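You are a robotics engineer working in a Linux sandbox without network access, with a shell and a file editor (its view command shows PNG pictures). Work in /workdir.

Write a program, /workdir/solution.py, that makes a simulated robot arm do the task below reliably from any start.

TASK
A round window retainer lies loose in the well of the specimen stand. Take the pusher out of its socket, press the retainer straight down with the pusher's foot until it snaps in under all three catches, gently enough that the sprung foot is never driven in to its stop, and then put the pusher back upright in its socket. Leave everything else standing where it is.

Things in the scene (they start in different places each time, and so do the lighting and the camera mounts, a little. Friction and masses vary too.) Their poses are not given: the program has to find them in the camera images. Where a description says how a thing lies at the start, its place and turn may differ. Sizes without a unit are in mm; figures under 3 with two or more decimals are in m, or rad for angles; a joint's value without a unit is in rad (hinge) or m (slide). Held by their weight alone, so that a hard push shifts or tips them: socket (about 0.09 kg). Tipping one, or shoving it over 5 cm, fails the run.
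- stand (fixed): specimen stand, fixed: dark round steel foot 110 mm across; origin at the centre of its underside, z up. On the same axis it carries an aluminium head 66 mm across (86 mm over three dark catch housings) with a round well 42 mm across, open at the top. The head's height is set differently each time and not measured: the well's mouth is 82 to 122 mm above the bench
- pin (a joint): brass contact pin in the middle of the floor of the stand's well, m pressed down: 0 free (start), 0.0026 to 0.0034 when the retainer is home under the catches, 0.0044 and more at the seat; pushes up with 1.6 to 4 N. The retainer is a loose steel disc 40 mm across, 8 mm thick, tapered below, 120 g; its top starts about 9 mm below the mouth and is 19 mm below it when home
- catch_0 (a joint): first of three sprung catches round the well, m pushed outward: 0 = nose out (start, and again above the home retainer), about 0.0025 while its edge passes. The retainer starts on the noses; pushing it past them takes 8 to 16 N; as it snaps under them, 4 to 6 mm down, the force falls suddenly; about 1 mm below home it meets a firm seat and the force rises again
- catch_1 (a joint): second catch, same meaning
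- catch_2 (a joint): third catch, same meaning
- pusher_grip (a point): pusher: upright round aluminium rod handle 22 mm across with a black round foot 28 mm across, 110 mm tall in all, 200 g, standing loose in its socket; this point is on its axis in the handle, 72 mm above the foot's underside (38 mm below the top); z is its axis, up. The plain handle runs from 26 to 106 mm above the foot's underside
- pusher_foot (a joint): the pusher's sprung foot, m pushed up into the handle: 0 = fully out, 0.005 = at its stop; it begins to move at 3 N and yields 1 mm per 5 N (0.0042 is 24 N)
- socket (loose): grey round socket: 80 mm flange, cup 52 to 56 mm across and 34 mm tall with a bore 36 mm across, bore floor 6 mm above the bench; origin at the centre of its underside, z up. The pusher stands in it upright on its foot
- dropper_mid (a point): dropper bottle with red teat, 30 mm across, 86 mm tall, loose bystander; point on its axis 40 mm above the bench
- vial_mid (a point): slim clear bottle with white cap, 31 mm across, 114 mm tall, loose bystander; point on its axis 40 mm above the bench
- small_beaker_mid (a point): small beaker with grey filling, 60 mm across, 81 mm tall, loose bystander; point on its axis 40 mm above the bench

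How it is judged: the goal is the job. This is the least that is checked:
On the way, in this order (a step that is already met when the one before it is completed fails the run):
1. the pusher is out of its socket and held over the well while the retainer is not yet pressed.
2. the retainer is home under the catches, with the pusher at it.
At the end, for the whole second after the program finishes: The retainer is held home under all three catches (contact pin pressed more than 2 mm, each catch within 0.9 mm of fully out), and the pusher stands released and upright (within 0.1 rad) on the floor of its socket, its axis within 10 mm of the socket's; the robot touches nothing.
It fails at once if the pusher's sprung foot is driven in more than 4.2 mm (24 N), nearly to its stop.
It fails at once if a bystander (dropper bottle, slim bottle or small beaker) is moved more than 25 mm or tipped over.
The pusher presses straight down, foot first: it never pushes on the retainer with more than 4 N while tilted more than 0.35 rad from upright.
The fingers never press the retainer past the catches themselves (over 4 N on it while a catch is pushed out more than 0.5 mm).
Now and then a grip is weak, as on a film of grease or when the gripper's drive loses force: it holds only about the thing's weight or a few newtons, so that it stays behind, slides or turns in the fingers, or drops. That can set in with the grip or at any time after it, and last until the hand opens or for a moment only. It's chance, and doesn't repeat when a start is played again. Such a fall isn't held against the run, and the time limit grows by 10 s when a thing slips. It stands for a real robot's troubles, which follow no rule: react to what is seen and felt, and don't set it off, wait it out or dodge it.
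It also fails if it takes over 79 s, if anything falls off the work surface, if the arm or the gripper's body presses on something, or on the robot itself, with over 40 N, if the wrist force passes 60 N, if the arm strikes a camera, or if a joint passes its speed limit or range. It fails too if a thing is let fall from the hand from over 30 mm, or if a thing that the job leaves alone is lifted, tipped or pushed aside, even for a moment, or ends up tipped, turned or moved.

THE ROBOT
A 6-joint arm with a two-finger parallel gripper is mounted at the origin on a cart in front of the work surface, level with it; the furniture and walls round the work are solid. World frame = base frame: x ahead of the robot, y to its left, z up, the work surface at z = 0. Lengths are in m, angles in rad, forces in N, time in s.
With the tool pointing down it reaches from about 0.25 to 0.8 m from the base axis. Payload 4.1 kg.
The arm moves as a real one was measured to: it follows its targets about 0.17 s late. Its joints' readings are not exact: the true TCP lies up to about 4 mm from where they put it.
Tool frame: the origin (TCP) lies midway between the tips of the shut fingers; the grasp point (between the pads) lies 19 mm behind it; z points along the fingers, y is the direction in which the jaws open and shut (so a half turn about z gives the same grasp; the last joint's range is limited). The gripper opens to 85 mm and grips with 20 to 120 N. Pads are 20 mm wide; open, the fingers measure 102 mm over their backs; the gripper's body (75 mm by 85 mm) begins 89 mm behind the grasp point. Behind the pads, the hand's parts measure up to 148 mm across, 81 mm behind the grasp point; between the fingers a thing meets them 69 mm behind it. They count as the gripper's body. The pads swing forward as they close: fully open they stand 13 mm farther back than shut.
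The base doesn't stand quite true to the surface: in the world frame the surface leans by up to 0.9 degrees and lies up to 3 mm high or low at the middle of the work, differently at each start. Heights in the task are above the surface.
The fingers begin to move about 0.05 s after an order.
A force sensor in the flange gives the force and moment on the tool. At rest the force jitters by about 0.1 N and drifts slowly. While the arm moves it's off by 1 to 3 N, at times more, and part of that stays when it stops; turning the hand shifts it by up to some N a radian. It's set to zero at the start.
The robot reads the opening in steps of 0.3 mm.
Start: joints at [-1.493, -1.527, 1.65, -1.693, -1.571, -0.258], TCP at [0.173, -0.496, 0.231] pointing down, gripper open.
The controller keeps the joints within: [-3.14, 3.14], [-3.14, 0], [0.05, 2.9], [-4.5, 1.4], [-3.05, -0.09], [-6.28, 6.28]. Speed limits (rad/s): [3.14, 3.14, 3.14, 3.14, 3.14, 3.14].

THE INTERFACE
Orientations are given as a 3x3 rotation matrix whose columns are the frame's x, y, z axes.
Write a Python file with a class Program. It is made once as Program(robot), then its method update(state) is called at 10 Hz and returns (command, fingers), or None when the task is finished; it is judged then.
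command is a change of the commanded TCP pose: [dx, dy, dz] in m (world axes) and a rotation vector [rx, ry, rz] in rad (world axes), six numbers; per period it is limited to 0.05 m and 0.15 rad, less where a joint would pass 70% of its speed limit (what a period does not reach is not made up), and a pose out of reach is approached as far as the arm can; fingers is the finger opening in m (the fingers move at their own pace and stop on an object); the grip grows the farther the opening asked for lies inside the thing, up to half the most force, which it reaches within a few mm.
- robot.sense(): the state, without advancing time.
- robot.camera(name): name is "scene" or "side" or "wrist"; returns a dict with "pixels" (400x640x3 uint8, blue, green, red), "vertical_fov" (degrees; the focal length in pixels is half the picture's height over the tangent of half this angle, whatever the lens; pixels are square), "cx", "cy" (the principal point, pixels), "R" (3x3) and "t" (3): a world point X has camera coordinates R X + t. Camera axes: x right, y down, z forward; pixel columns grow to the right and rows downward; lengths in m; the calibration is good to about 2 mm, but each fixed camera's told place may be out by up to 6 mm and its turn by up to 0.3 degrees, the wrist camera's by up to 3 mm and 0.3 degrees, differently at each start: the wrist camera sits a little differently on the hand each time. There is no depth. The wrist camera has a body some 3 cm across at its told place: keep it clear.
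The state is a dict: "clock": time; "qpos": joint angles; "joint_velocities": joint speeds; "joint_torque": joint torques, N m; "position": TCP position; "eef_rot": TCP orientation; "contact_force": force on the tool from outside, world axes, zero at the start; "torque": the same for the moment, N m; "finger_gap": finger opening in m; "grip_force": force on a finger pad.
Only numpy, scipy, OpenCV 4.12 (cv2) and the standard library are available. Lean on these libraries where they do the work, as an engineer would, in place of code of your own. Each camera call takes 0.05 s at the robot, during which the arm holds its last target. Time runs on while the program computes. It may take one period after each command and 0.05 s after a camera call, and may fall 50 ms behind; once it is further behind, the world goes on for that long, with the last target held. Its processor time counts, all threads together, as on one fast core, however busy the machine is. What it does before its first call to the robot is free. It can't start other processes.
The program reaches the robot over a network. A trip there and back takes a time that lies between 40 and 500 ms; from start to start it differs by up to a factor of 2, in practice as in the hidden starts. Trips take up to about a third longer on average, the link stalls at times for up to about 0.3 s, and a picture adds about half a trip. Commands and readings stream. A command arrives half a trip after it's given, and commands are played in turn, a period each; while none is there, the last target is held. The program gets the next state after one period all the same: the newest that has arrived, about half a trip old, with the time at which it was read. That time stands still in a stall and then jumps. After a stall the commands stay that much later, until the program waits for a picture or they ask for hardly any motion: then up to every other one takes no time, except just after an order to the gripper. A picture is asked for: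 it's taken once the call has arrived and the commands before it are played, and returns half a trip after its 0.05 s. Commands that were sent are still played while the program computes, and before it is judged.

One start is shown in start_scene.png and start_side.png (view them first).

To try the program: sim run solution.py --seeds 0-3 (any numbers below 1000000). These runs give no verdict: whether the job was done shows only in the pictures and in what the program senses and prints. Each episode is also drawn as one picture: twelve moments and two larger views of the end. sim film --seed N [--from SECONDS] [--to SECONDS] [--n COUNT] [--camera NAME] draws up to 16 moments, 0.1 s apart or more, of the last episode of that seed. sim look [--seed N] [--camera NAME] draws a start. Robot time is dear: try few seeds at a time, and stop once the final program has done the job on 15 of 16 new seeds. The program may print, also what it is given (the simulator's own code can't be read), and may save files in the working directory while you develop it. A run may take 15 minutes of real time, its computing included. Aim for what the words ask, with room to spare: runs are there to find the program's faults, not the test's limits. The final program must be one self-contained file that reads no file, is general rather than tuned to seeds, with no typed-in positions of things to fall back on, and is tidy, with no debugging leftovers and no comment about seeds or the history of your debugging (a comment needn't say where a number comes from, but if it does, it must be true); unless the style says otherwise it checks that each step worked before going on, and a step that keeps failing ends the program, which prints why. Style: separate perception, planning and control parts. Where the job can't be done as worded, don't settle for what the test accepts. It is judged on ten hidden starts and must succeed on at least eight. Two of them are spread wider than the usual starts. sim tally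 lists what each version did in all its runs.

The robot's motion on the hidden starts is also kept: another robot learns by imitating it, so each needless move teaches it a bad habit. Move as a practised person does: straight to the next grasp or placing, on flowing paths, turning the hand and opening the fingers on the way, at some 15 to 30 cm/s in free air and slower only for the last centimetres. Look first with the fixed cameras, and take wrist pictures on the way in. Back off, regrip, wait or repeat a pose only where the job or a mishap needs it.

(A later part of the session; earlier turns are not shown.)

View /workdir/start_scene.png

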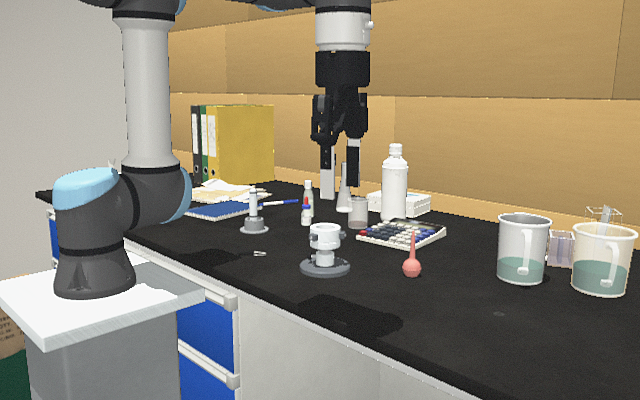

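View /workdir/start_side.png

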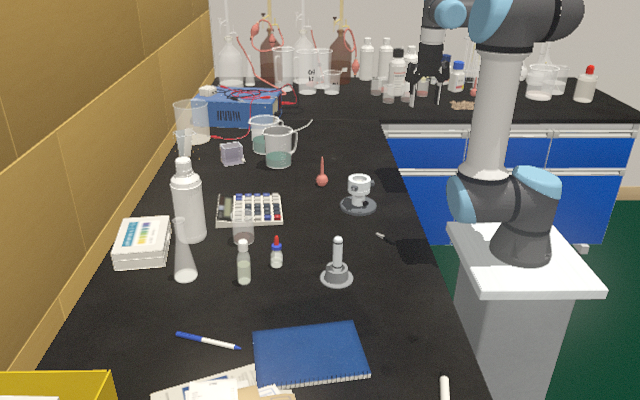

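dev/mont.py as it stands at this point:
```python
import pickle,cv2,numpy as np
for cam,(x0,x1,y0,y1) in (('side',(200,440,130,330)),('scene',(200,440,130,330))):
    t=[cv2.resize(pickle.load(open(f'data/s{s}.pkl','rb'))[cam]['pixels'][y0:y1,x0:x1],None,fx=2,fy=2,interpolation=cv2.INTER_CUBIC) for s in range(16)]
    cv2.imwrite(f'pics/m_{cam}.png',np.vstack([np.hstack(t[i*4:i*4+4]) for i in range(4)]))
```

```bash
cd /workdir; cat > solution.py <<'E'
"""Press the window retainer home with the pusher, then put the pusher back in its socket.

Perception  fits models made of cylinders to the edges in the pictures.
Planning    turns what was found into hand poses and smooth paths.
Control     streams the paths, presses under a force cap and watches the grip.
Program     runs the steps, checks each one and recovers from slips.

Units are m, rad, N and s. A hand pose is [x, y, z, yaw, pitch].
"""
from collections import deque, namedtuple

import cv2
import numpy as np
from scipy.spatial.transform import Rotation

cv2.setNumThreads(1)

UP = np.array([0.0, 0.0, 1.0])

GRIP_HEIGHT = 0.072      # where the handle is gripped, above the foot's underside
SOCKET_FLOOR = 0.006     # above the socket's underside
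SOCKET_RIM = 0.034
RETAINER_TOP = 0.010     # below the well's mouth, resting on the catches
RETAINER_SEAT = 0.020    # below the well's mouth, pressed on to its seat
FOOT_PRELOAD = 3.0
FOOT_RATE = 5000.0

# The pusher: its grip point and the unit vector from its foot to its top.
Rod = namedtuple("Rod", "grip axis")


class Mishap(Exception):
    """A step did not work; the message says why."""


def unit(v):
    return v / np.linalg.norm(v, axis=-1, keepdims=True)


def lattice(*axes):
    """All combinations of the given coordinates, one per row."""
    return np.stack(np.meshgrid(*axes, indexing="ij"), axis=-1).reshape(-1, len(axes))


def span(reach, step):
    return np.arange(-reach, reach + step / 2, step)


def foot_of(rod):
    return rod.grip - GRIP_HEIGHT * rod.axis


def tilt_of(rod):
    return np.arccos(np.clip(rod.axis[2], -1, 1))


def standing_on(floor):
    return Rod(floor + GRIP_HEIGHT * UP, UP)


# ---------------------------------------------------------------- perception

# A shape is a list of coaxial cylinders (bottom, top, radius, tone). Tones only rank
# brightness; a MASK part hides what is behind it and has no edges of its own.
MASK, BLACK, BENCH, DULL, BRIGHT, GLEAM = range(6)
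HEAD = [(-0.041, -0.0003, 0.0328, BRIGHT), (-0.0003, 0.0, 0.0328, GLEAM)]
SOCKET = [(0.002, 0.004, 0.0398, BRIGHT), (0.004, SOCKET_RIM, 0.026, BRIGHT)]
PUSHER = [(0.0, 0.011, 0.0138, BLACK), (0.015, 0.021, 0.008, BRIGHT),
          (0.021, 0.026, 0.010, BRIGHT), (0.026, 0.106, 0.0108, BRIGHT),
          (0.106, 0.110, 0.0082, BRIGHT),
          (0.034, 0.036, 0.0112, BLACK), (0.100, 0.102, 0.0112, BLACK)]
FINGER = [(-0.060, 0.0, 0.011, MASK)]
MIN_SUPPORT = 0.45       # share of a model's outline that must lie on edges in the picture


def stand_shape(height):
    """The whole stand, with its origin at the well's mouth."""
    return HEAD + [(-height, 0.008 - height, 0.055, DULL),
                   (0.008 - height, 0.038 - height, 0.019, BRIGHT),
                   (0.038 - height, -0.041, 0.012, BRIGHT)]


def place(shape, origin, axis=UP):
    """A shape in the world: rows of [bottom centre, top centre, radius, tone]."""
    rows = np.array(shape)
    return np.hstack([origin + rows[:, :1] * axis, origin + rows[:, 1:2] * axis, rows[:, 2:]])


def masked(parts):
    return np.column_stack([parts[:, :7], np.full(len(parts), MASK)])


class View:
    """One picture with its pinhole camera."""

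    def __init__(self, shot):
        self.R, self.t = np.array(shot["R"]), np.array(shot["t"])
        self.eye = -self.R.T @ self.t
        self.grey = cv2.cvtColor(shot["pixels"], cv2.COLOR_BGR2GRAY).astype(np.float32)
        self.focal = self.grey.shape[0] / 2 / np.tan(np.radians(shot["vertical_fov"]) / 2)
        self.centre = np.array([shot["cx"], shot["cy"]])
        smooth = np.log(cv2.GaussianBlur(self.grey, (0, 0), 1.0) + 30)
        dx, dy = cv2.Sobel(smooth, -1, 1, 0), cv2.Sobel(smooth, -1, 0, 1)
        size = cv2.magnitude(dx, dy) + 0.5
        self.slope = cv2.merge([dx / size, dy / size])    # strong edges count alike

    def project(self, points):
        p = points @ self.R.T + self.t
        return self.focal * p[..., :2] / p[..., 2:] + self.centre

    def rays(self, uv):
        return unit(np.column_stack([(uv - self.centre) / self.focal, np.ones(len(uv))]) @ self.R)

    def cell(self, points):
        """Array index (rows, columns) of the pixels that show the points."""
        u, v = self.project(points).round().astype(int).T
        return v.clip(0, self.grey.shape[0] - 1), u.clip(0, self.grey.shape[1] - 1)

    def cast(self, uv, parts):
        """Distance and tone of what the model shows at the given pixels."""
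        rays, axis, eye = self.rays(uv), parts[:, 3:6] - parts[:, :3], self.eye - parts[:, :3]
        length, axis = np.linalg.norm(axis, axis=1), unit(axis)
        height, climb = np.sum(eye * axis, axis=1), rays @ axis.T + 1e-12
        a, b = 1 - climb ** 2 + 1e-12, rays @ eye.T - climb * height
        c = np.sum(eye ** 2, axis=1) - height ** 2 - parts[:, 6] ** 2
        root = np.sqrt(np.maximum(b ** 2 - a * c, 0))
        ends = np.array([-height / climb, (length - height) / climb])
        enter = np.maximum((-b - root) / a, ends.min(axis=0))
        enter[enter >= np.minimum((root - b) / a, ends.max(axis=0))] = np.inf
        distance = enter.min(axis=1)
        return distance, np.where(np.isfinite(distance), parts[enter.argmin(axis=1), 7], BENCH)


class Outline:
    """Points, some pixels apart, where a view of a model shows a change of tone.

    Their image normals point to the brighter side."""

    def __init__(self, view, parts, spacing):
        owner, along, radial, tangent = [], [], [], []
        for i in np.flatnonzero(parts[:, 7] != MASK):
            length, radius = parts[i, 3:6] - parts[i, :3], parts[i, 6]
            axis, to_eye = unit(length), view.eye - parts[i, :3]
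            step = spacing * np.linalg.norm(to_eye) / view.focal
            across = to_eye - (to_eye @ axis) * axis
            front = unit(across)
            side = np.cross(axis, front)
            rim = np.linspace(0, 2 * np.pi, int(2 * np.pi * radius / step) + 4, endpoint=False)
            n = int(np.linalg.norm(length) * np.linalg.norm(across) / np.linalg.norm(to_eye) / step)
            flank = (np.arange(n) + 0.5) / max(n, 1)
            graze = np.full(n, np.arccos(min(1.0, radius / np.linalg.norm(across))))
            angle = np.concatenate([rim, rim, graze, -graze])[:, None]
            direction = np.cos(angle) * side - np.sin(angle) * front
            direction[2 * len(rim):] = axis
            owner.append(np.full(len(angle), i))
            along.append(np.concatenate([np.zeros_like(rim), np.ones_like(rim), flank, flank]))
            radial.append(np.cos(angle) * front + np.sin(angle) * side)
            tangent.append(direction)
        self.owner, self.along, self.radial, tangent = map(
            np.concatenate, (owner, along, radial, tangent))
        points = self.points(parts)
        uv = view.project(points)
        normal = unit(view.project(points + 1e-4 * tangent) - uv)[:, ::-1] * [1, -1]
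        (d0, tone0), (d1, tone1) = (view.cast(uv + s * normal, parts) for s in (0.02, -0.02))
        visible = np.abs(np.minimum(d0, d1) - np.linalg.norm(points - view.eye, axis=1)) < 0.004
        keep = visible & (tone0 != tone1) & (np.minimum(tone0, tone1) != MASK)
        self.owner, self.along, self.radial = self.owner[keep], self.along[keep], self.radial[keep]
        self.normal = (normal * np.sign(tone0 - tone1)[:, None])[keep]

    def points(self, parts):
        p = parts[self.owner]
        return p[:, :3] + self.along[:, None] * (p[:, 3:6] - p[:, :3]) + p[:, 6:7] * self.radial


def match(view, parts, shifts, spacing=4.0):
    """How well the model's outline agrees with the picture (-1 to 1) after each shift."""
    outline = Outline(view, parts, spacing)
    if len(outline.owner) < 10:
        return np.zeros(len(shifts))
    points = np.float32(outline.points(parts) @ view.R.T + view.t)
    x, y, z = (s[:, None] + p for s, p in zip(np.float32(view.R @ shifts.T), points.T))
    scale, (cx, cy) = np.float32(view.focal) / z, np.float32(view.centre)
    slope = cv2.remap(view.slope, x * scale + cx, y * scale + cy, cv2.INTER_NEAREST)
    return slope.reshape(len(shifts), -1) @ np.float32(outline.normal).ravel() / len(points)


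def nearest_edges(view, uv, normal, reach):
    """Offset along each normal (pixels) of the best dark-to-bright edge, and its weight."""
    offsets = span(reach + 1, 0.25)
    line = np.float32(uv[:, None] + offsets[:, None] * normal[:, None])
    profile = cv2.remap(view.grey, line, None, cv2.INTER_LINEAR, borderMode=cv2.BORDER_REPLICATE)
    rise, offsets = profile[:, 6:] - profile[:, :-6], offsets[3:-3]
    best = np.argmax(rise * (1 - 0.4 * (offsets / reach) ** 2), axis=1)[:, None]
    peak = np.take_along_axis(rise, best, axis=1)
    hump = np.maximum(rise - peak / 2, 0) * (np.abs(offsets - offsets[best]) < 1.3) + 1e-9
    return hump @ offsets / hump.sum(axis=1), np.clip(peak[:, 0] / 25 - 0.2, 0, 1)


def fit(view, model, start, spread):
    """Fit the parameters of model(x) to the edges, trusting start to within about spread.

    Returns them with the share of the outline that the picture supports."""
    x, spread = np.array(start, float), np.array(spread)
    for reach in (4.0, 2.5, 2.0):
        parts = model(x)
        outline = Outline(view, parts, 2.0)
        if len(outline.owner) < 10:
            return x, 0.0
        uv = view.project(outline.points(parts))
        moved = [view.project(outline.points(model(x + d))) for d in np.diag(spread / 100)]
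        jacobian = 100 * np.sum((moved - uv) * outline.normal, axis=2).T
        offset, strength = nearest_edges(view, uv, outline.normal, reach)
        residual = offset
        for scale in np.geomspace(reach, max(0.6, reach / 4), 5):
            weighted = jacobian.T * strength / (1 + (residual / scale) ** 2) ** 2
            step = np.linalg.solve(weighted @ jacobian + np.eye(len(x)),
                                   weighted @ offset + (start - x) / spread)
            residual = offset - jacobian @ step
        x = x + step * spread
    return x, np.mean((strength > 0.2) & (np.abs(residual) < 1.2))


def bench_spots(views, bright, heights, pitch):
    """Places within reach above which every view is bright at all the given heights."""
    spots = lattice(np.arange(0.25, 0.8, pitch), span(0.5, pitch), [0.0])
    for view, mask in zip(views, bright):
        mask = cv2.dilate(np.uint8(mask), np.ones((7, 7), np.uint8))
        for height in heights:
            spots = spots[mask[view.cell(spots + height * UP)] > 0]
    return spots


def survey(views, models, spots):
    """The best (score, model index, spot) in the fixed views, which may be some pixels out.

    A model is a function from a spot to its parts."""
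    if len(spots) == 0:
        return 0.0, 0, None
    spots = spots[::len(spots) // 20000 + 1]
    middle, total = np.median(spots, axis=0), np.zeros((len(models), len(spots)))
    for view in views:
        cells = view.cell(spots)
        for row, model in zip(total, models):
            score = match(view, model(middle), spots - middle, 5.0)
            image = np.zeros_like(view.grey)
            np.maximum.at(image, cells, score)
            row += 0.8 * cv2.dilate(image, np.ones((9, 9), np.uint8))[cells] + 0.2 * score
    index, best = np.unravel_index(total.argmax(), total.shape)
    return total[index, best] / len(views), index, spots[best]


def find_socket_and_stand(views):
    """From the fixed views: the socket's origin, the well's mouth and the stand's height."""
    def socket(spot):
        return np.vstack([place(SOCKET, spot), place(PUSHER, spot + SOCKET_FLOOR * UP)])

    def stand(spot, height):
        return place(stand_shape(height), spot + height * UP)

    spots = bench_spots(views, [v.grey > 80 for v in views], (0.03, 0.055, 0.078), 0.004)
    heights = (0.087, 0.097, 0.107, 0.117)
    score, index, base = survey(views, [lambda s, h=h: stand(s, h) for h in heights], spots)
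    if score < 0.3:
        raise Mishap("the fixed cameras do not show the stand")
    score, _, origin = survey(views, [socket], spots[np.linalg.norm(spots - base, axis=1) > 0.08])
    if score < 0.3:
        raise Mishap("the fixed cameras do not show the pusher in its socket")
    fits = [fit(v, lambda x: stand(x[:3], x[3]), np.r_[base, heights[index]], [0.008] * 4)
            for v in views]
    height = np.average([x[3] for x, _ in fits], weights=[s ** 2 + 1e-6 for _, s in fits])
    return origin, base + height * UP, height


def locate(view, rough, fine, guess, masks):
    """Where an upright thing stands near guess, or None: found as rough, fitted as fine."""
    shifts = lattice(span(0.03, 0.0015), span(0.03, 0.0015), [0.0])
    start = guess + shifts[match(view, np.vstack([place(rough, guess), masks]), shifts).argmax()]
    origin, support = fit(view, lambda x: np.vstack([place(fine, x), masks]), start,
                          [0.005, 0.005, 0.004])
    return origin if support >= MIN_SUPPORT else None


def directions(tilt, count):
    """Unit vectors spread evenly round the vertical at the given tilt."""
    turn = np.arange(count) * 2 * np.pi / count
    return np.column_stack([np.sin(tilt) * np.cos(turn), np.sin(tilt) * np.sin(turn),
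                            np.full(count, np.cos(tilt))])


def fit_rod(view, grip, axes, shifts, spread, hinge=None):
    """The pusher near grip: the best of the given axes and shifts, refined, and its support.

    spread covers x, y, z, the turn about hinge and the turn across it."""
    def parts(point, axis):
        return place(PUSHER, point - GRIP_HEIGHT * axis, axis)

    def refine(point, axis):
        about = unit(np.cross(axis, UP + [0.01, 0, 0])) if hinge is None else hinge
        turns = np.array([np.cross(about, axis), about])
        x, support = fit(view, lambda x: parts(x[:3], unit(axis + x[3:] @ turns)),
                         np.r_[point, 0, 0], spread)
        return Rod(x[:3], unit(axis + x[3:] @ turns)), support

    scores = np.array([match(view, parts(grip, axis), shifts) for axis in axes])
    best = np.argsort(-scores.max(axis=1))[:4]
    return max((refine(grip + shifts[scores[i].argmax()], axes[i]) for i in best),
               key=lambda found: found[1])


def first_good(searches):
    """The first convincing rod of a series of ever wider searches, else the best, or None."""
    best, best_support = None, MIN_SUPPORT
    for rod, support in searches:
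        if support > best_support + (0 if best is None else 0.08):
            best, best_support = rod, support
        if best_support > 0.62:
            break
    return best


def find_resting_pusher(view, guess):
    """The pusher standing, leaning or lying near guess, or None."""
    if tilt_of(guess) > 1.0:
        shifts = lattice(span(0.04, 0.002), span(0.04, 0.002), [0.0])
        return first_good([fit_rod(view, guess.grip, directions(np.pi / 2 + 0.03, 72), shifts,
                                   [0.005, 0.005, 0.003, 0.05, 0.05])])
    shifts = lattice(span(0.024, 0.001), span(0.024, 0.001), [0.0])
    leaning = np.vstack([directions(0.14, 8), directions(0.28, 14), directions(0.42, 20)])
    grip = foot_of(guess) + GRIP_HEIGHT * UP
    return first_good(fit_rod(view, grip, axes, shifts, [0.004, 0.004, 0.002, turn, turn])
                      for axes, turn in (([UP], 0.015), (leaning, 0.05)))


def find_held_pusher(view, expected, jaws):
    """The pusher in the fingers, which may have slid or turned about jaws, or None."""
    frame = np.array([np.cross(jaws, expected.axis), jaws, expected.axis])
    shifts = lattice(span(0.005, 0.00125), span(0.004, 0.001), span(0.044, 0.002)) @ frame
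    turned = Rotation.from_rotvec(span(0.72, 0.08)[:, None] * jaws).apply(expected.axis)
    return first_good(fit_rod(view, expected.grip, axes, shifts, [0.003] * 3 + [turn, 0.008], jaws)
                      for axes, turn in (([expected.axis], 0.02), (turned, 0.05)))


def find_dropped_pusher(views, earlier, ruled_out):
    """Roughly where the pusher is on the bench, from what has turned bright since earlier."""
    new = [now.grey * np.median(old.grey) / np.median(now.grey) - old.grey > 25
           for now, old in zip(views, earlier)]
    found = []
    for axes, height in ((directions(np.pi / 2, 36), 0.012), ([UP], GRIP_HEIGHT)):
        spots = bench_spots(views, [new[0], views[1].grey > 70], [height], 0.004)
        for place_tried in ruled_out:
            spots = spots[np.linalg.norm(spots[:, :2] - place_tried[:2], axis=1) > 0.03]
        models = [lambda s, a=a: place(PUSHER, s + height * UP - GRIP_HEIGHT * a, a) for a in axes]
        score, index, spot = survey(views, models, spots)
        if spot is not None:
            found.append((score, Rod(spot + height * UP, axes[index])))
    return max(found, key=lambda f: f[0], default=(0.0, None))


# ------------------------------------------------------------------ planning

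PERIOD = 0.1
FAST, CAREFUL = 0.28, 0.12
ACCELERATION = 0.8
POSE_SCALE = np.array([1, 1, 1, 0.22, 0.22])    # path length per m and per rad
SAFE_HEIGHT = 0.17       # the fingertips clear the stand, the pusher and the bottles
STRAIGHT_LIFT = 0.07     # by then a pusher that stays behind has left the fingers
PAD_DEPTH = 0.019        # from the middle of the pads to the fingertips
TIP_DEPTH = 0.005        # the same for a grip on something that lies on the bench
MAX_GRASP_PITCH = 0.55
STEEP_PITCH = 0.5        # a pusher held more askew than this is set down and gripped anew


def rotation_of(pose):
    return Rotation.from_euler("ZY", pose[3:]).as_matrix() @ np.diag([1.0, -1.0, -1.0])


def raised(pose, height):
    return pose + np.r_[height * UP, 0, 0]


def at_height(pose, z):
    return raised(pose, z - pose[2])


def drawn_back(pose, distance):
    return pose - np.r_[distance * rotation_of(pose)[:, 2], 0, 0]


def yaw_towards(direction, home_yaw):
    """The yaw, within half a turn of home_yaw, that points the hand's x axis along direction."""
    return home_yaw + (np.arctan2(direction[1], direction[0]) - home_yaw + np.pi) % (2 * np.pi) - np.pi


def lies_on_bench(rod):
    return rod.grip[2] < 0.035


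def grasp_pose(rod, home_yaw):
    """The hand round the handle: along it if it stands, leaning towards its top if it lies."""
    pose = np.r_[rod.grip, home_yaw, 0.0]
    if tilt_of(rod) > 0.1:
        pose[3:] = yaw_towards(-rod.axis, home_yaw), -min(tilt_of(rod), MAX_GRASP_PITCH)
    return drawn_back(pose, -(TIP_DEPTH if lies_on_bench(rod) else PAD_DEPTH))


def viewing_pose(grasp):
    """On the way in to a grasp, clear of everything, where the wrist camera sees the pusher."""
    return drawn_back(grasp, max(0.115, (SAFE_HEIGHT - grasp[2]) / np.cos(grasp[4])))


def upright_pitch(hold):
    """The hand's pitch that stands the pusher upright; hold is the rod in the hand's frame."""
    pitch = np.arctan2(-hold.axis[0], -hold.axis[2])
    return pitch if abs(pitch) > 0.04 else 0.0


def placing_pose(hold, foot, yaw):
    """The hand pose that has the held pusher upright with its foot at the given point."""
    pose = np.r_[foot, yaw, upright_pitch(hold)]
    pose[:3] -= rotation_of(pose) @ foot_of(hold)
    return pose


def free_side(socket, mouth):
    """Where a leaning hand has room at the socket: away from the stand, towards the robot."""
    return unit(unit((socket - mouth)[:2]) - 0.6 * unit(socket[:2]))


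# A leg of a path: its end, its top speed, and how much is rounded off before and after its end.
Leg = namedtuple("Leg", "pose speed before after", defaults=(0.0, 0.0))


def empty_route(start, goal):
    """Legs for the open hand: up first if it is low, then over and down to goal."""
    legs = []
    if start[2] < SAFE_HEIGHT - 0.005:
        legs.append(Leg(at_height(start, SAFE_HEIGHT + 0.03), FAST, 0.03, 0.05))
    if np.linalg.norm(goal[:2] - start[:2]) > 0.1:
        legs.append(Leg(raised(goal, 0.04), FAST, 0.15, 0.04))
    return legs + [Leg(goal, FAST)]


def carry_route(start, goal, clear_z):
    """Legs for the hand with the pusher: straight up and out, over at clear_z, down to goal."""
    top = at_height(start, max(clear_z, start[2] + STRAIGHT_LIFT + 0.03))
    over = at_height(goal, max(clear_z, goal[2] + 0.02))
    legs = [Leg(top, 0.22, top[2] - start[2] - STRAIGHT_LIFT, 0.07)]
    if abs(goal[3] - start[3]) > 0.5:    # swing round with the hand vertical
        legs.append(Leg(np.r_[(top[:3] + over[:3]) / 2, goal[3], 0.0], FAST, 0.03, 0.03))
    return legs + [Leg(over, FAST, 0.07, min(0.06, over[2] - goal[2])), Leg(goal, 0.2)]


def trajectory(start, legs, end_speed=0.0):
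    """One pose per period along the legs, with rounded corners and limited acceleration."""
    ends = np.array([start] + [leg.pose for leg in legs]) * POSE_SCALE
    steps = np.diff(ends, axis=0, append=ends[-1:])
    lengths = np.linalg.norm(steps, axis=1) + 1e-12
    u = np.linspace(0, 1, 41)[1:, None]
    points, limits, used = [ends[:1]], [[0.0]], 0.0
    for i, leg in enumerate(legs):
        before = min(leg.before, lengths[i] - used)
        used = min(leg.after, lengths[i + 1] * (1.0 if i + 2 == len(legs) else 0.5))
        enter = ends[i + 1] - steps[i] * before / lengths[i]
        leave = ends[i + 1] + steps[i + 1] * used / lengths[i + 1]
        points.append((1 - u) * points[-1][-1] + u * enter)
        points.append((1 - u) ** 2 * enter + 2 * u * (1 - u) * ends[i + 1] + u ** 2 * leave)
        limits.append(np.full(2 * len(u), leg.speed))
    points, limits = np.vstack(points), np.concatenate(limits)
    distinct = np.r_[True, np.linalg.norm(np.diff(points, axis=0), axis=1) > 1e-7]
    points, limits = points[distinct], limits[distinct]
    if len(points) < 3:
        return np.empty((0, 5))
    chords = np.diff(points, axis=0)
    ds = np.linalg.norm(chords, axis=1)
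    bend = np.linalg.norm(np.diff(unit(chords), axis=0), axis=1) / (ds[1:] + ds[:-1]) * 2
    limits[1:-1] = np.minimum(limits[1:-1], np.sqrt(1.5 * ACCELERATION / (bend + 1e-6)))
    limits[-1] = end_speed
    s = np.r_[0, np.cumsum(ds)]
    speed = np.sqrt(np.min(limits ** 2 + 2 * ACCELERATION * np.abs(s[:, None] - s), axis=1))
    time = np.r_[0, np.cumsum(2 * ds / (speed[1:] + speed[:-1]))]
    ticks = np.linspace(0, time[-1], int(np.ceil(time[-1] / PERIOD)) + 1)[1:]
    return np.column_stack([np.interp(ticks, time, column) for column in points.T]) / POSE_SCALE


# ------------------------------------------------------------------- control

OPEN, AJAR, SHUT = 0.048, 0.036, 0.010    # finger orders
EMPTY_GAP, HANDLE_GAP = 0.015, 0.026      # the opening lies between these on the handle
FIRM_GRIP = 30.0
ARM_GIVE = 5.5e-5        # m per N by which the arm stays above its target under load
FEEL_SPEED = 0.012
BUMP_FORCE = 25.0


class Arm:
    """Keeps the commanded pose. Its motions are generators of one command per period."""

    def __init__(self, robot, state):
        self.robot, self.state = robot, state
        rotation = np.array(state["eef_rot"])
        self.pose = np.r_[state["position"], np.arctan2(rotation[1, 0], rotation[0, 0]), 0.0]
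        self.fingers, self.holding = state["finger_gap"], False
        self.recent_lift = deque(maxlen=5)
        view = View(robot.camera("wrist"))    # at rest, this tells how the camera sits on the hand
        self.mount = view.R @ rotation, view.R @ self.pose[:3] + view.t

    def observe(self, state):
        self.state = state
        self.recent_lift.append(state["contact_force"][2])

    def look(self):
        """A wrist picture, with the hand's rotation and position at the time it was taken."""
        view = View(self.robot.camera("wrist"))
        return view, view.R.T @ self.mount[0], view.R.T @ (self.mount[1] - view.t)

    def step(self, pose):
        turn = Rotation.from_matrix(rotation_of(pose) @ rotation_of(self.pose).T).as_rotvec()
        command, self.pose = np.r_[pose[:3] - self.pose[:3], turn], pose
        yield command, self.fingers
        if self.holding and self.state["finger_gap"] < EMPTY_GAP:
            raise Mishap("the pusher slipped out of the fingers")

    def follow(self, legs, end_speed=0.0):
        limit = BUMP_FORCE + np.linalg.norm(self.state["contact_force"])
        for pose in trajectory(self.pose, legs, end_speed):
            yield from self.step(pose)
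            if np.linalg.norm(self.state["contact_force"]) > limit:
                raise Mishap("the hand ran into something")

    def wait_for(self, condition, seconds):
        for _ in range(round(seconds / PERIOD)):
            if condition(self.state):
                break
            yield from self.step(self.pose)
        return condition(self.state)

    def tare(self):
        return np.median(self.recent_lift)

    def push(self, zero, cap, lowest):
        """One period downwards; returns the height and load that were read.

        The target never leads the last reading by more than the sprung foot and the arm
        give before the load reaches cap, so late readings cannot cause an overload."""
        z, load = self.state["position"][2], self.state["contact_force"][2] - zero
        allowed = z - (cap - max(load, FOOT_PRELOAD)) / FOOT_RATE - cap * ARM_GIVE
        target = max(allowed, lowest, self.pose[2] - FEEL_SPEED * PERIOD)
        yield from self.step(at_height(self.pose, min(target, self.pose[2])))
        return self.state["position"][2], self.state["contact_force"][2] - zero

    def touch_down(self, cap, lowest):
        """Feel downwards; returns the height of the contact, or None if lowest comes first."""
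        zero, felt = self.tare(), 0
        for _ in range(150):
            z, load = yield from self.push(zero, cap, lowest)
            felt = felt + 1 if load > 2.5 else 0
            if felt == 2 or load > 4.0:
                return z + max(load - FOOT_PRELOAD, 0) / FOOT_RATE
            if z < lowest + 0.0005:
                break
        return None

    def release(self, opening):
        self.fingers, self.holding = opening, False
        yield from self.step(self.pose)
        if not (yield from self.wait_for(lambda s: s["finger_gap"] > HANDLE_GAP, 2.5)):
            raise Mishap("the fingers do not open")

    def grip(self):
        """Close on the handle, and open and close again if the grip is felt to be weak."""
        for _ in range(3):
            self.fingers = SHUT
            yield from self.wait_for(lambda s: s["finger_gap"] < HANDLE_GAP, 2.5)
            firm = yield from self.wait_for(lambda s: s["grip_force"] > FIRM_GRIP, 0.7)
            if not EMPTY_GAP < self.state["finger_gap"] < HANDLE_GAP:
                raise Mishap("the fingers did not close on the handle")
            if firm:
                self.holding = True
                return
            print("the grip is weak: gripping again")
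            yield from self.release(AJAR)
        raise Mishap("the grip stays weak")


# ------------------------------------------------------------------- the job

HOVER = 0.040            # the foot's height over a rim when the wrist camera looks
FEEL_FROM = 0.005        # the foot's height over an expected contact when feeling starts
PRESS_CAP = 19.5         # above what the catches take, below the foot's limit of 24 N
SEAT_CAP = 12.0
SLIP = 0.002             # a slide in the fingers beyond this is no measuring error
MAX_MISHAPS = 6


class Program:
    def __init__(self, robot):
        self.robot, self.arm = robot, None
        self.pressed = False
        self.rest = None     # where the pusher is believed to be while it is not held
        self.hold = None     # the pusher in the hand's frame while it is held
        self.ruled_out = []
        self.steps = self.run()

    def update(self, state):
        if self.arm is None:
            self.arm = Arm(self.robot, state)
        self.arm.observe(state)
        return next(self.steps, None)

    def run(self):
        try:
            self.first_views = self.fixed_views()
            self.socket, self.mouth, self.stand_height = find_socket_and_stand(self.first_views)
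        except Mishap as mishap:
            print("giving up:", mishap)
            return
        self.home_yaw, self.socket_seen = self.arm.pose[3], False
        self.rest = standing_on(self.socket + SOCKET_FLOOR * UP)
        for _ in range(MAX_MISHAPS + 1):
            try:
                yield from self.take_pusher()
                if not self.pressed and abs(upright_pitch(self.hold)) < STEEP_PITCH:
                    yield from self.press_retainer()
                yield from self.return_pusher()
                if self.pressed:
                    print("done: the retainer is home and the pusher stands in its socket")
                    return
            except Mishap as mishap:
                print(f"at {self.arm.state['clock']:.1f} s: {mishap}")
                self.take_stock()
        print("giving up: the step keeps failing")

    def fixed_views(self):
        return [View(self.robot.camera(name)) for name in ("side", "scene")]

    def take_stock(self):
        """After a mishap: let an empty hand go, and guess where a lost pusher is."""
        arm = self.arm
        if arm.holding and arm.state["finger_gap"] > EMPTY_GAP and self.hold is not None:
            return
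        if arm.holding:
            floors = self.socket + SOCKET_FLOOR * UP, self.retainer_top()
            near = [f for f in floors if np.linalg.norm((f - arm.state["position"])[:2]) < 0.025]
            self.rest = standing_on(near[0]) if near else None
        arm.holding, arm.fingers, self.hold = False, OPEN, None

    def retainer_top(self):
        return self.mouth - (RETAINER_SEAT if self.pressed else RETAINER_TOP) * UP

    def see_socket(self, view, masks):
        origin = locate(view, SOCKET, SOCKET, self.socket, masks)
        if origin is None:
            raise Mishap("the wrist camera does not show the socket")
        if not self.socket_seen:    # the fixed cameras are out by much the same at the stand
            self.mouth[:2] += (origin - self.socket)[:2]
        self.socket, self.socket_seen = origin, True

    def see_mouth(self, view, masks):
        mouth = locate(view, stand_shape(self.stand_height), HEAD, self.mouth, masks)
        if mouth is None:
            raise Mishap("the wrist camera does not show the stand's head")
        self.mouth = mouth

    def see_resting_pusher(self):
        """Update rest from a wrist picture; returns whether the pusher is in the socket."""
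        view, _, _ = self.arm.look()
        guess = self.rest
        in_socket = np.linalg.norm((foot_of(guess) - self.socket)[:2]) < 0.015
        if in_socket:
            self.see_socket(view, masked(place(PUSHER, foot_of(guess), guess.axis)))
            guess = standing_on(self.socket + SOCKET_FLOOR * UP)
        self.rest = find_resting_pusher(view, guess)
        if self.rest is None:
            self.ruled_out.append(guess.grip)
            raise Mishap("the pusher is not where it was expected")
        return in_socket

    def see_held_pusher(self):
        """Update hold from a wrist picture; returns it, the hand's masks and the pusher's slip."""
        view, rotation, position = self.arm.look()
        before = Rod(position + rotation @ self.hold.grip, rotation @ self.hold.axis)
        rod = find_held_pusher(view, before, rotation[:, 1])
        if rod is None:
            self.hold = None
            raise Mishap("the pusher is not in the fingers")
        self.hold = Rod((rod.grip - position) @ rotation, rod.axis @ rotation)
        fingers = [place(FINGER, position + y * rotation[:, 1], rotation[:, 2]) for y in (-0.014, 0.014)]
        masks = masked(np.vstack(fingers + [place(PUSHER, foot_of(rod), rod.axis)]))
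        return view, masks, (rod.grip - before.grip) @ rod.axis

    def search_for_pusher(self):
        arm = self.arm
        yield from arm.follow([Leg(at_height(arm.pose, max(arm.pose[2], SAFE_HEIGHT)), FAST)])
        score, self.rest = find_dropped_pusher(self.fixed_views(), self.first_views, self.ruled_out)
        if score < 0.25:    # not on the bench: the socket and the well are left
            floors = [f for f in (self.socket + SOCKET_FLOOR * UP, self.retainer_top())
                      if all(np.linalg.norm((f - p)[:2]) > 0.015 for p in self.ruled_out)]
            if not floors:
                self.rest, self.ruled_out = None, []
                raise Mishap("the pusher cannot be found")
            self.rest = standing_on(floors[0])

    def take_pusher(self):
        arm = self.arm
        if arm.holding:
            return
        arm.fingers = OPEN
        if self.rest is None:
            yield from self.search_for_pusher()
        aim = grasp_pose(Rod(self.rest.grip, UP), self.home_yaw)
        for _ in range(4):    # look again only if the pusher calls for another way in
            yield from arm.follow(empty_route(arm.pose, viewing_pose(aim)), CAREFUL)
            self.see_resting_pusher()
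            grasp = grasp_pose(self.rest, self.home_yaw)
            grasp[3] += 2 * np.pi * round((aim[3] - grasp[3]) / (2 * np.pi)) * (aim[4] != 0)
            if np.linalg.norm((grasp - aim) * POSE_SCALE) < 0.04:
                break
            aim = grasp
        else:
            raise Mishap("the pusher does not come to rest")
        lying = lies_on_bench(self.rest)
        yield from arm.follow([Leg(drawn_back(grasp, 0.07), 0.2, 0.04, 0.01),
                               Leg(raised(grasp, 0.004 * lying), 0.17)])
        if lying:
            bench = yield from arm.touch_down(8.0, grasp[2] - 0.004)
            if bench is not None:
                yield from arm.step(at_height(arm.pose, bench + 0.003))
        yield from arm.step(arm.pose)
        yield from arm.grip()
        rotation = rotation_of(arm.pose)
        axis = self.rest.axis if tilt_of(self.rest) > 0.1 else UP
        self.hold = Rod((self.rest.grip - arm.pose[:3]) @ rotation, axis @ rotation)
        self.rest, self.ruled_out = None, []

    def placing(self, foot):
        """The hand pose that puts the foot at the given point."""
        pitch, yaw = upright_pitch(self.hold), self.home_yaw
        if abs(pitch) >= STEEP_PITCH:
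            yaw = yaw_towards(np.sign(pitch) * free_side(self.socket, self.mouth), yaw)
        return placing_pose(self.hold, foot, yaw)

    def carry_over(self, rim, see_rim):
        """Carry the pusher to above rim() and measure both; returns whether it has slipped."""
        arm, slipped = self.arm, False
        for _ in range(3):    # look again only if the pusher has turned in the fingers
            goal = self.placing(rim() + HOVER * UP)
            if np.linalg.norm((goal - arm.pose)[:2]) > 0.04 or abs(goal[3] - arm.pose[3]) > 0.5:
                clear = max(self.mouth[2] + HOVER, 0.13) + np.linalg.norm(foot_of(self.hold))
                yield from arm.follow(carry_route(arm.pose, goal, clear), CAREFUL)
            else:
                yield from arm.follow([Leg(at_height(arm.pose, goal[2]), 0.2, 0.01, 0.01),
                                       Leg(goal, CAREFUL)])
            view, masks, slip = self.see_held_pusher()
            see_rim(view, masks)
            slipped |= abs(slip) > 3 * SLIP
            if np.abs(self.placing(rim())[3:] - arm.pose[3:]).max() < 0.1:
                return slipped
        raise Mishap("the pusher keeps turning in the fingers")

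    def lower_into(self, rim, height):
        """Line the foot up above the rim and bring it down to the given height from it."""
        above = self.placing(rim + max(0.012, height + 0.004) * UP)
        yield from self.arm.follow([Leg(above, CAREFUL, 0.02, 0.004),
                                    Leg(self.placing(rim + height * UP), CAREFUL)], FEEL_SPEED)

    def press_retainer(self):
        arm = self.arm
        slipped = yield from self.carry_over(lambda: self.mouth, self.see_mouth)
        yield from self.lower_into(self.mouth, FEEL_FROM * (3 if slipped else 1) - RETAINER_TOP)
        zero = arm.tare()
        for _ in range(4):
            mouth_z = self.placing(self.mouth)[2]
            seated, z, load = yield from self.press_stroke(zero, mouth_z)
            yield from arm.step(at_height(arm.pose, z + max(load - FOOT_PRELOAD, 0) / FOOT_RATE))
            _, _, slip = self.see_held_pusher()
            if abs(slip) < SLIP and arm.state["grip_force"] > FIRM_GRIP:
                if not seated:
                    raise Mishap("the retainer did not go home")
                self.pressed = True
                return
            print(f"the pusher slid {1000 * slip:.0f} mm in the fingers: gripping again")
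            yield from self.regrip_in_well()
        raise Mishap("the pusher keeps sliding in the fingers")

    def press_stroke(self, zero, mouth_z):
        """Press until the retainer sits on its seat or the stroke runs out.

        mouth_z is the hand's height with the foot level with the mouth. The seat is known by
        the load rising again after the snap, or by its withstanding more than the catches can.
        Returns whether it was reached, and the last height and load."""
        lowest = mouth_z - RETAINER_SEAT - 0.009
        touched, peak, snapped, stalled, cap = None, 0.0, False, 0, PRESS_CAP
        for _ in range(120):
            z, load = yield from self.arm.push(zero, cap, lowest)
            foot_z = z + max(load - FOOT_PRELOAD, 0) / FOOT_RATE
            if touched is None and load > FOOT_PRELOAD:
                touched = foot_z
            peak = max(peak, load)
            snapped |= peak > 6.0 and load < 0.6 * peak
            if snapped and touched - foot_z > 0.008:
                cap = SEAT_CAP
                if load > 7.0:
                    return True, z, load
            stalled = stalled + 1 if load > PRESS_CAP - 2.5 else 0
            if stalled > 5:
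                return mouth_z - foot_z > RETAINER_SEAT - 0.006, z, load
            if z - load * ARM_GIVE < lowest + 0.0005:
                break
        return False, z, load

    def regrip_in_well(self):
        """Leave the pusher standing on the retainer and take it again at the usual height."""
        arm = self.arm
        rotation = rotation_of(arm.pose)
        grip = arm.pose[:3] + rotation @ self.hold.grip
        self.rest, self.hold = Rod(grip, UP), None
        yield from arm.release(AJAR)
        yield from arm.follow([Leg(at_height(arm.pose, grip[2] - PAD_DEPTH), CAREFUL)])
        yield from arm.step(arm.pose)
        yield from arm.grip()
        self.rest, self.hold = None, Rod((grip - arm.pose[:3]) @ rotation, UP @ rotation)
        self.see_held_pusher()

    def return_pusher(self):
        arm = self.arm
        slipped = yield from self.carry_over(lambda: self.socket + SOCKET_RIM * UP, self.see_socket)
        floor = self.socket + SOCKET_FLOOR * UP
        depth = SOCKET_RIM - SOCKET_FLOOR
        unsure = slipped or arm.pose[4] != 0
        yield from self.lower_into(floor + depth * UP, FEEL_FROM - (0 if unsure else depth))
        floor_z = self.placing(floor)[2]
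        contact = yield from arm.touch_down(SEAT_CAP + 4, floor_z - 0.007)
        if contact is not None:
            if contact > floor_z + depth - 0.008:
                raise Mishap("the foot met the socket's rim")
            yield from arm.step(at_height(arm.pose, contact))
        self.rest, self.hold = standing_on(floor), None
        yield from arm.release(OPEN)
        yield from arm.follow([Leg(at_height(arm.pose, floor[2] + 0.145), 0.22)])
        self.see_resting_pusher()
        if tilt_of(self.rest) > 0.1 or np.linalg.norm((self.rest.grip - self.socket)[:2]) > 0.009:
            raise Mishap("the pusher does not stand upright in its socket")
E
cat > dev/dbg.py <<'E'
import sys; sys.path.insert(0,'/workdir')
import solution as S, numpy as np, cv2
FITS=[]
_fit=S.fit
def fit(view,model,start,spread):
    x,q=_fit(view,model,start,spread); FITS.append((view,model(x),x,q)); return x,q
S.fit=fit
def draw(view,parts,q=None,k=3,half=(80,100)):
    o=S.Outline(view,parts,2.); uv=view.project(o.points(parts)); off,st=S.nearest_edges(view,uv,o.normal,2.)
    x0,y0=((uv.min(0)+uv.max(0))/2).astype(int)-half
    im=cv2.warpAffine(cv2.cvtColor(view.grey.astype(np.uint8),cv2.COLOR_GRAY2BGR),np.array([[k,0,-k*x0],[0,k,-k*y0]],float),(2*half[0]*k,2*half[1]*k),flags=cv2.INTER_CUBIC)
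    for p,r,s in zip(uv,off,st):
        cv2.circle(im,tuple(map(int,((p-[x0,y0])*k).round())),1,(0,200,0) if s>.2 and abs(r)<1.2 else (0,0,255),-1)
    if q is not None: cv2.putText(im,q if isinstance(q,str) else '%.2f'%q,(5,18),0,.6,(0,255,255),2)
    return im
def sheet(ims,n,fn='/workdir/pics/z.png'):
    ims=list(ims)
    while len(ims)%n: ims.append(ims[0]*0)
    cv2.imwrite(fn,np.vstack([np.hstack(ims[i:i+n]) for i in range(0,len(ims),n)]))
E
cat > dev/t4.py <<'E'
from dbg import *
import pickle,glob,time
np.set_printoptions(precision=1,suppress=True,linewidth=200)
for s in range(16):
    d=pickle.load(open(f'data/s{s}.pkl','rb')); t=time.process_time()
    o,m,h=S.find_socket_and_stand([S.View(d['side']),S.View(d['scene'])]); print(s,o*1000,m*1000,[(round(f[2][3]*1000,1),round(f[3],2)) for f in FITS[-2:]],round(time.process_time()-t,2))
ims=[]
for fn in sorted(glob.glob('data/v0_*')):
    log,pics=pickle.load(open(fn,'rb')); print(fn)
    o,m,h=S.find_socket_and_stand([S.View(pics[0][1]),S.View(pics[1][1])])
    v=S.View(pics[2][1]); R=pics[2][2]['eef_rot']; mount=v.R@R, v.R@pics[2][2]['position']+v.t
    v=S.View(pics[3][1]); t=time.process_time()
    o=S.locate(v,S.SOCKET,S.SOCKET,o,S.masked(S.place(S.PUSHER,o+.006*S.UP))); q=FITS[-1][3]
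    rod=S.find_resting_pusher(v,S.standing_on(o+.006*S.UP)); print('socket',o*1000,round(q,2),S.foot_of(rod)*1000,rod.axis*1000,round(FITS[-1][3],2),round(time.process_time()-t,2))
    ims.append(draw(v,FITS[-1][1],FITS[-1][3],2))
    for i in range(4,10):
        v=S.View(pics[i][1]); R=v.R.T@mount[0]; p=v.R.T@(mount[1]-v.t); t=time.process_time()
        rod=S.find_held_pusher(v,S.Rod(p-.019*R[:,2],-R[:,2]),R[:,1]); q=FITS[-1][3]
        if i in (5,7): ims.append(draw(v,FITS[-1][1],q,2))
        masks=S.masked(np.vstack([S.place(S.FINGER,p+y*R[:,1],R[:,2]) for y in (-.014,.014)]+[S.place(S.PUSHER,S.foot_of(rod),rod.axis)]))
        x=S.locate(v,S.SOCKET,S.SOCKET,o,masks) if i in(4,9) else S.locate(v,S.stand_shape(h),S.HEAD,m,masks)
        if i in (5,7,9): ims.append(draw(v,FITS[-1][1],FITS[-1][3],2))
        print(i,'foot in hand',(S.foot_of(rod)-p)@R*1000,rod.axis@R*1000,round(q,2),'foot',S.foot_of(rod)*1000,'target',x*1000,round(FITS[-1][3],2),round(time.process_time()-t,2))
sheet(ims,6)
E
python3 dev/t4.py
```

View /workdir/pics/z.png

```text
0 [518. 208.   0.] [ 474.  -208.    78.9] [(np.float64(77.7), np.float64(0.89)), (np.float64(80.0), np.float64(0.95))] 0.8
1 [ 514. -196.    0.] [474.   48.  101.8] [(np.float64(102.1), np.float64(0.98)), (np.float64(101.5), np.float64(0.89))] 0.62
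2 [510. 124.   0.] [ 458.  -112.    85.5] [(np.float64(86.8), np.float64(0.88)), (np.float64(83.8), np.float64(0.77))] 0.64
3 [ 394. -176.    0.] [490.  124.   94.8] [(np.float64(96.1), np.float64(0.89)), (np.float64(92.4), np.float64(0.65))] 0.62
4 [502.  92.   0.] [ 470.  -148.    97.7] [(np.float64(96.5), np.float64(0.9)), (np.float64(99.1), np.float64(0.87))] 0.97
5 [ 458. -196.    0.] [446.   44.   82.7] [(np.float64(83.4), np.float64(0.81)), (np.float64(82.0), np.float64(0.79))] 0.56
6 [486. 172.   0.] [ 450.  -124.   113.4] [(np.float64(112.3), np.float64(0.91)), (np.float64(114.6), np.float64(0.9))] 0.86
7 [ 470. -264.    0.] [530.   -4.   85.3] [(np.float64(85.9), np.float64(0.85)), (np.float64(84.7), np.float64(0.85))] 0.75
8 [514.  92.   0.] [470.  -92.   88.4] [(np.float64(88.7), np.float64(0.86)), (np.float64(88.0), np.float64(0.82))] 0.76
9 [446. -92.   0.] [454.  100.   77.4] [(np.float64(74.2), np.float64(0.82)), (np.float64(81.0), np.float64(0.78))] 0.37
10 [530. 104.   0.] [ 526.  -208.    94.3] [(np.float64(94.0), np.float64(0.99)), (np.float64(94.7), np.float64(0.83))] 0.86
11 [506.  44.   0.] [ 394.  -304.   101.3] [(np.float64(100.8), np.float64(0.86)), (np.float64(101.7), np.float64(0.89))] 0.4
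12 [ 422. -216.    0.] [574.   80.   96.5] [(np.float64(98.3), np.float64(0.9)), (np.float64(93.7), np.float64(0.74))] 0.77
13 [ 482. -252.    0.] [482.   88.  111.7] [(np.float64(111.7), np.float64(0.91)), (np.float64(111.6), np.float64(0.82))] 0.61
14 [ 446. -124.    0.] [586.  112.   82.5] [(np.float64(83.0), np.float64(0.93)), (np.float64(82.0), np.float64(0.87))] 0.77
15 [438. -56.   0.] [ 474.  -268.   111.3] [(np.float64(113.5), np.float64(0.83)), (np.float64(108.6), np.float64(0.75))] 0.48
data/v0_1799216609606610960.pkl
socket [516.9 206.1   7.6] 1.0 [518.  206.4  15.3] [ -6.5 -12.7 999.9] 0.78 0.11
4 foot in hand [ 0.1  0.4 51.6] [   7.1    8.8 -999.9] 0.68 foot [516.8 206.5  13.3] target [516.4 206.    7.7] 1.0 0.25
5 foot in hand [-0.6  0.4 52. ] [  13.7    9.5 -999.9] 0.76 foot [ 472.4 -198.1  121.6] target [ 468.2 -205.2   83.7] 0.79 0.21
6 foot in hand [-0.6  0.3 52.1] [  13.1   10.1 -999.9] 0.77 foot [ 467.6 -204.1   90.8] target [ 468.2 -205.2   83.7] 0.81 0.24
7 foot in hand [-1.2  0.3 52.1] [  18.6   10.2 -999.8] 0.74 foot [ 467.9 -204.    63.2] target [ 468.  -205.    83.3] 0.8 0.32
8 foot in hand [-0.6  0.3 52.1] [  12.8   10.3 -999.9] 0.76 foot [ 467.8 -204.3  104. ] target [ 468.1 -205.1   83.8] 0.82 0.14
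9 foot in hand [-0.4  0.3 51.8] [  12.3    9.9 -999.9] 0.75 foot [516.2 205.7  83.7] target [516.8 206.2   7.2] 1.0 0.24
data/v0_1799216611506892003.pkl
socket [ 515.1 -190.2   -1.1] 1.0 [ 513.5 -190.2    5.6] [ 11.6  -0.9 999.9] 0.7 0.08
4 foot in hand [ 0.5 -1.5 47.8] [    7.8     1.1 -1000. ] 0.67 foot [ 516.7 -189.4    8.1] target [ 514.9 -189.9   -0.2] 1.0 0.32
5 foot in hand [ 0.3 -1.5 47.8] [    9.1     0.9 -1000. ] 0.75 foot [474.9  43.2 150.9] target [475.8  57.2 102.8] 0.9 0.3
6 foot in hand [ 0.3 -1.5 47.8] [    9.9     0.6 -1000. ] 0.75 foot [477.   58.4 114.1] target [475.8  56.8 104.3] 0.9 0.3
7 foot in hand [-0.6 -1.4 47.8] [  17.3   -0.7 -999.8] 0.66 foot [477.3  59.1  83.2] target [475.7  56.9 104.4] 0.9 0.29
8 foot in hand [ 0.3 -1.5 47.7] [    9.5     1.  -1000. ] 0.73 foot [477.5  58.4 134.1] target [475.8  56.9 103.9] 0.89 0.21
9 foot in hand [ 0.4 -1.5 47.8] [    8.8     1.  -1000. ] 0.73 foot [ 516.4 -189.    79. ] target [ 514.9 -190.2   -0.7] 1.0 0.38
data/v0_1799216661608100245.pkl
socket [502.4 113.    3.4] 0.95 [504.3 111.3  10.6] [  -4.2   -7.7 1000. ] 0.69 0.08
4 foot in hand [ 2.3  1.  51.5] [    9.4     0.8 -1000. ] 0.65 foot [502.5 111.1   9. ] target [502.3 113.    2.6] 1.0 0.32
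5 foot in hand [ 1.4  0.7 53.1] [  12.7    1.1 -999.9] 0.67 foot [ 461.3 -108.   129.4] target [ 448.8 -124.8   84.4] 0.95 0.27
6 foot in hand [ 1.3  0.8 53.2] [  12.7   -0.5 -999.9] 0.74 foot [ 448.3 -125.6   90.5] target [ 449.3 -124.3   84.8] 0.95 0.19
7 foot in hand [ 0.5  0.7 43.1] [  20.     2.7 -999.8] 0.71 foot [ 448.9 -125.5   64.9] target [ 449.2 -124.2   85.5] 0.93 0.3
8 foot in hand [ 1.   0.7 43.2] [  15.2    2.4 -999.9] 0.75 foot [ 448.5 -125.6  121.1] target [ 449.1 -124.4   85. ] 0.96 0.19
9 foot in hand [ 1.5  0.9 42. ] [  15.7    3.2 -999.9] 0.77 foot [501.8 111.4  88.9] target [502.2 112.7   3. ] 1.0 0.22
```

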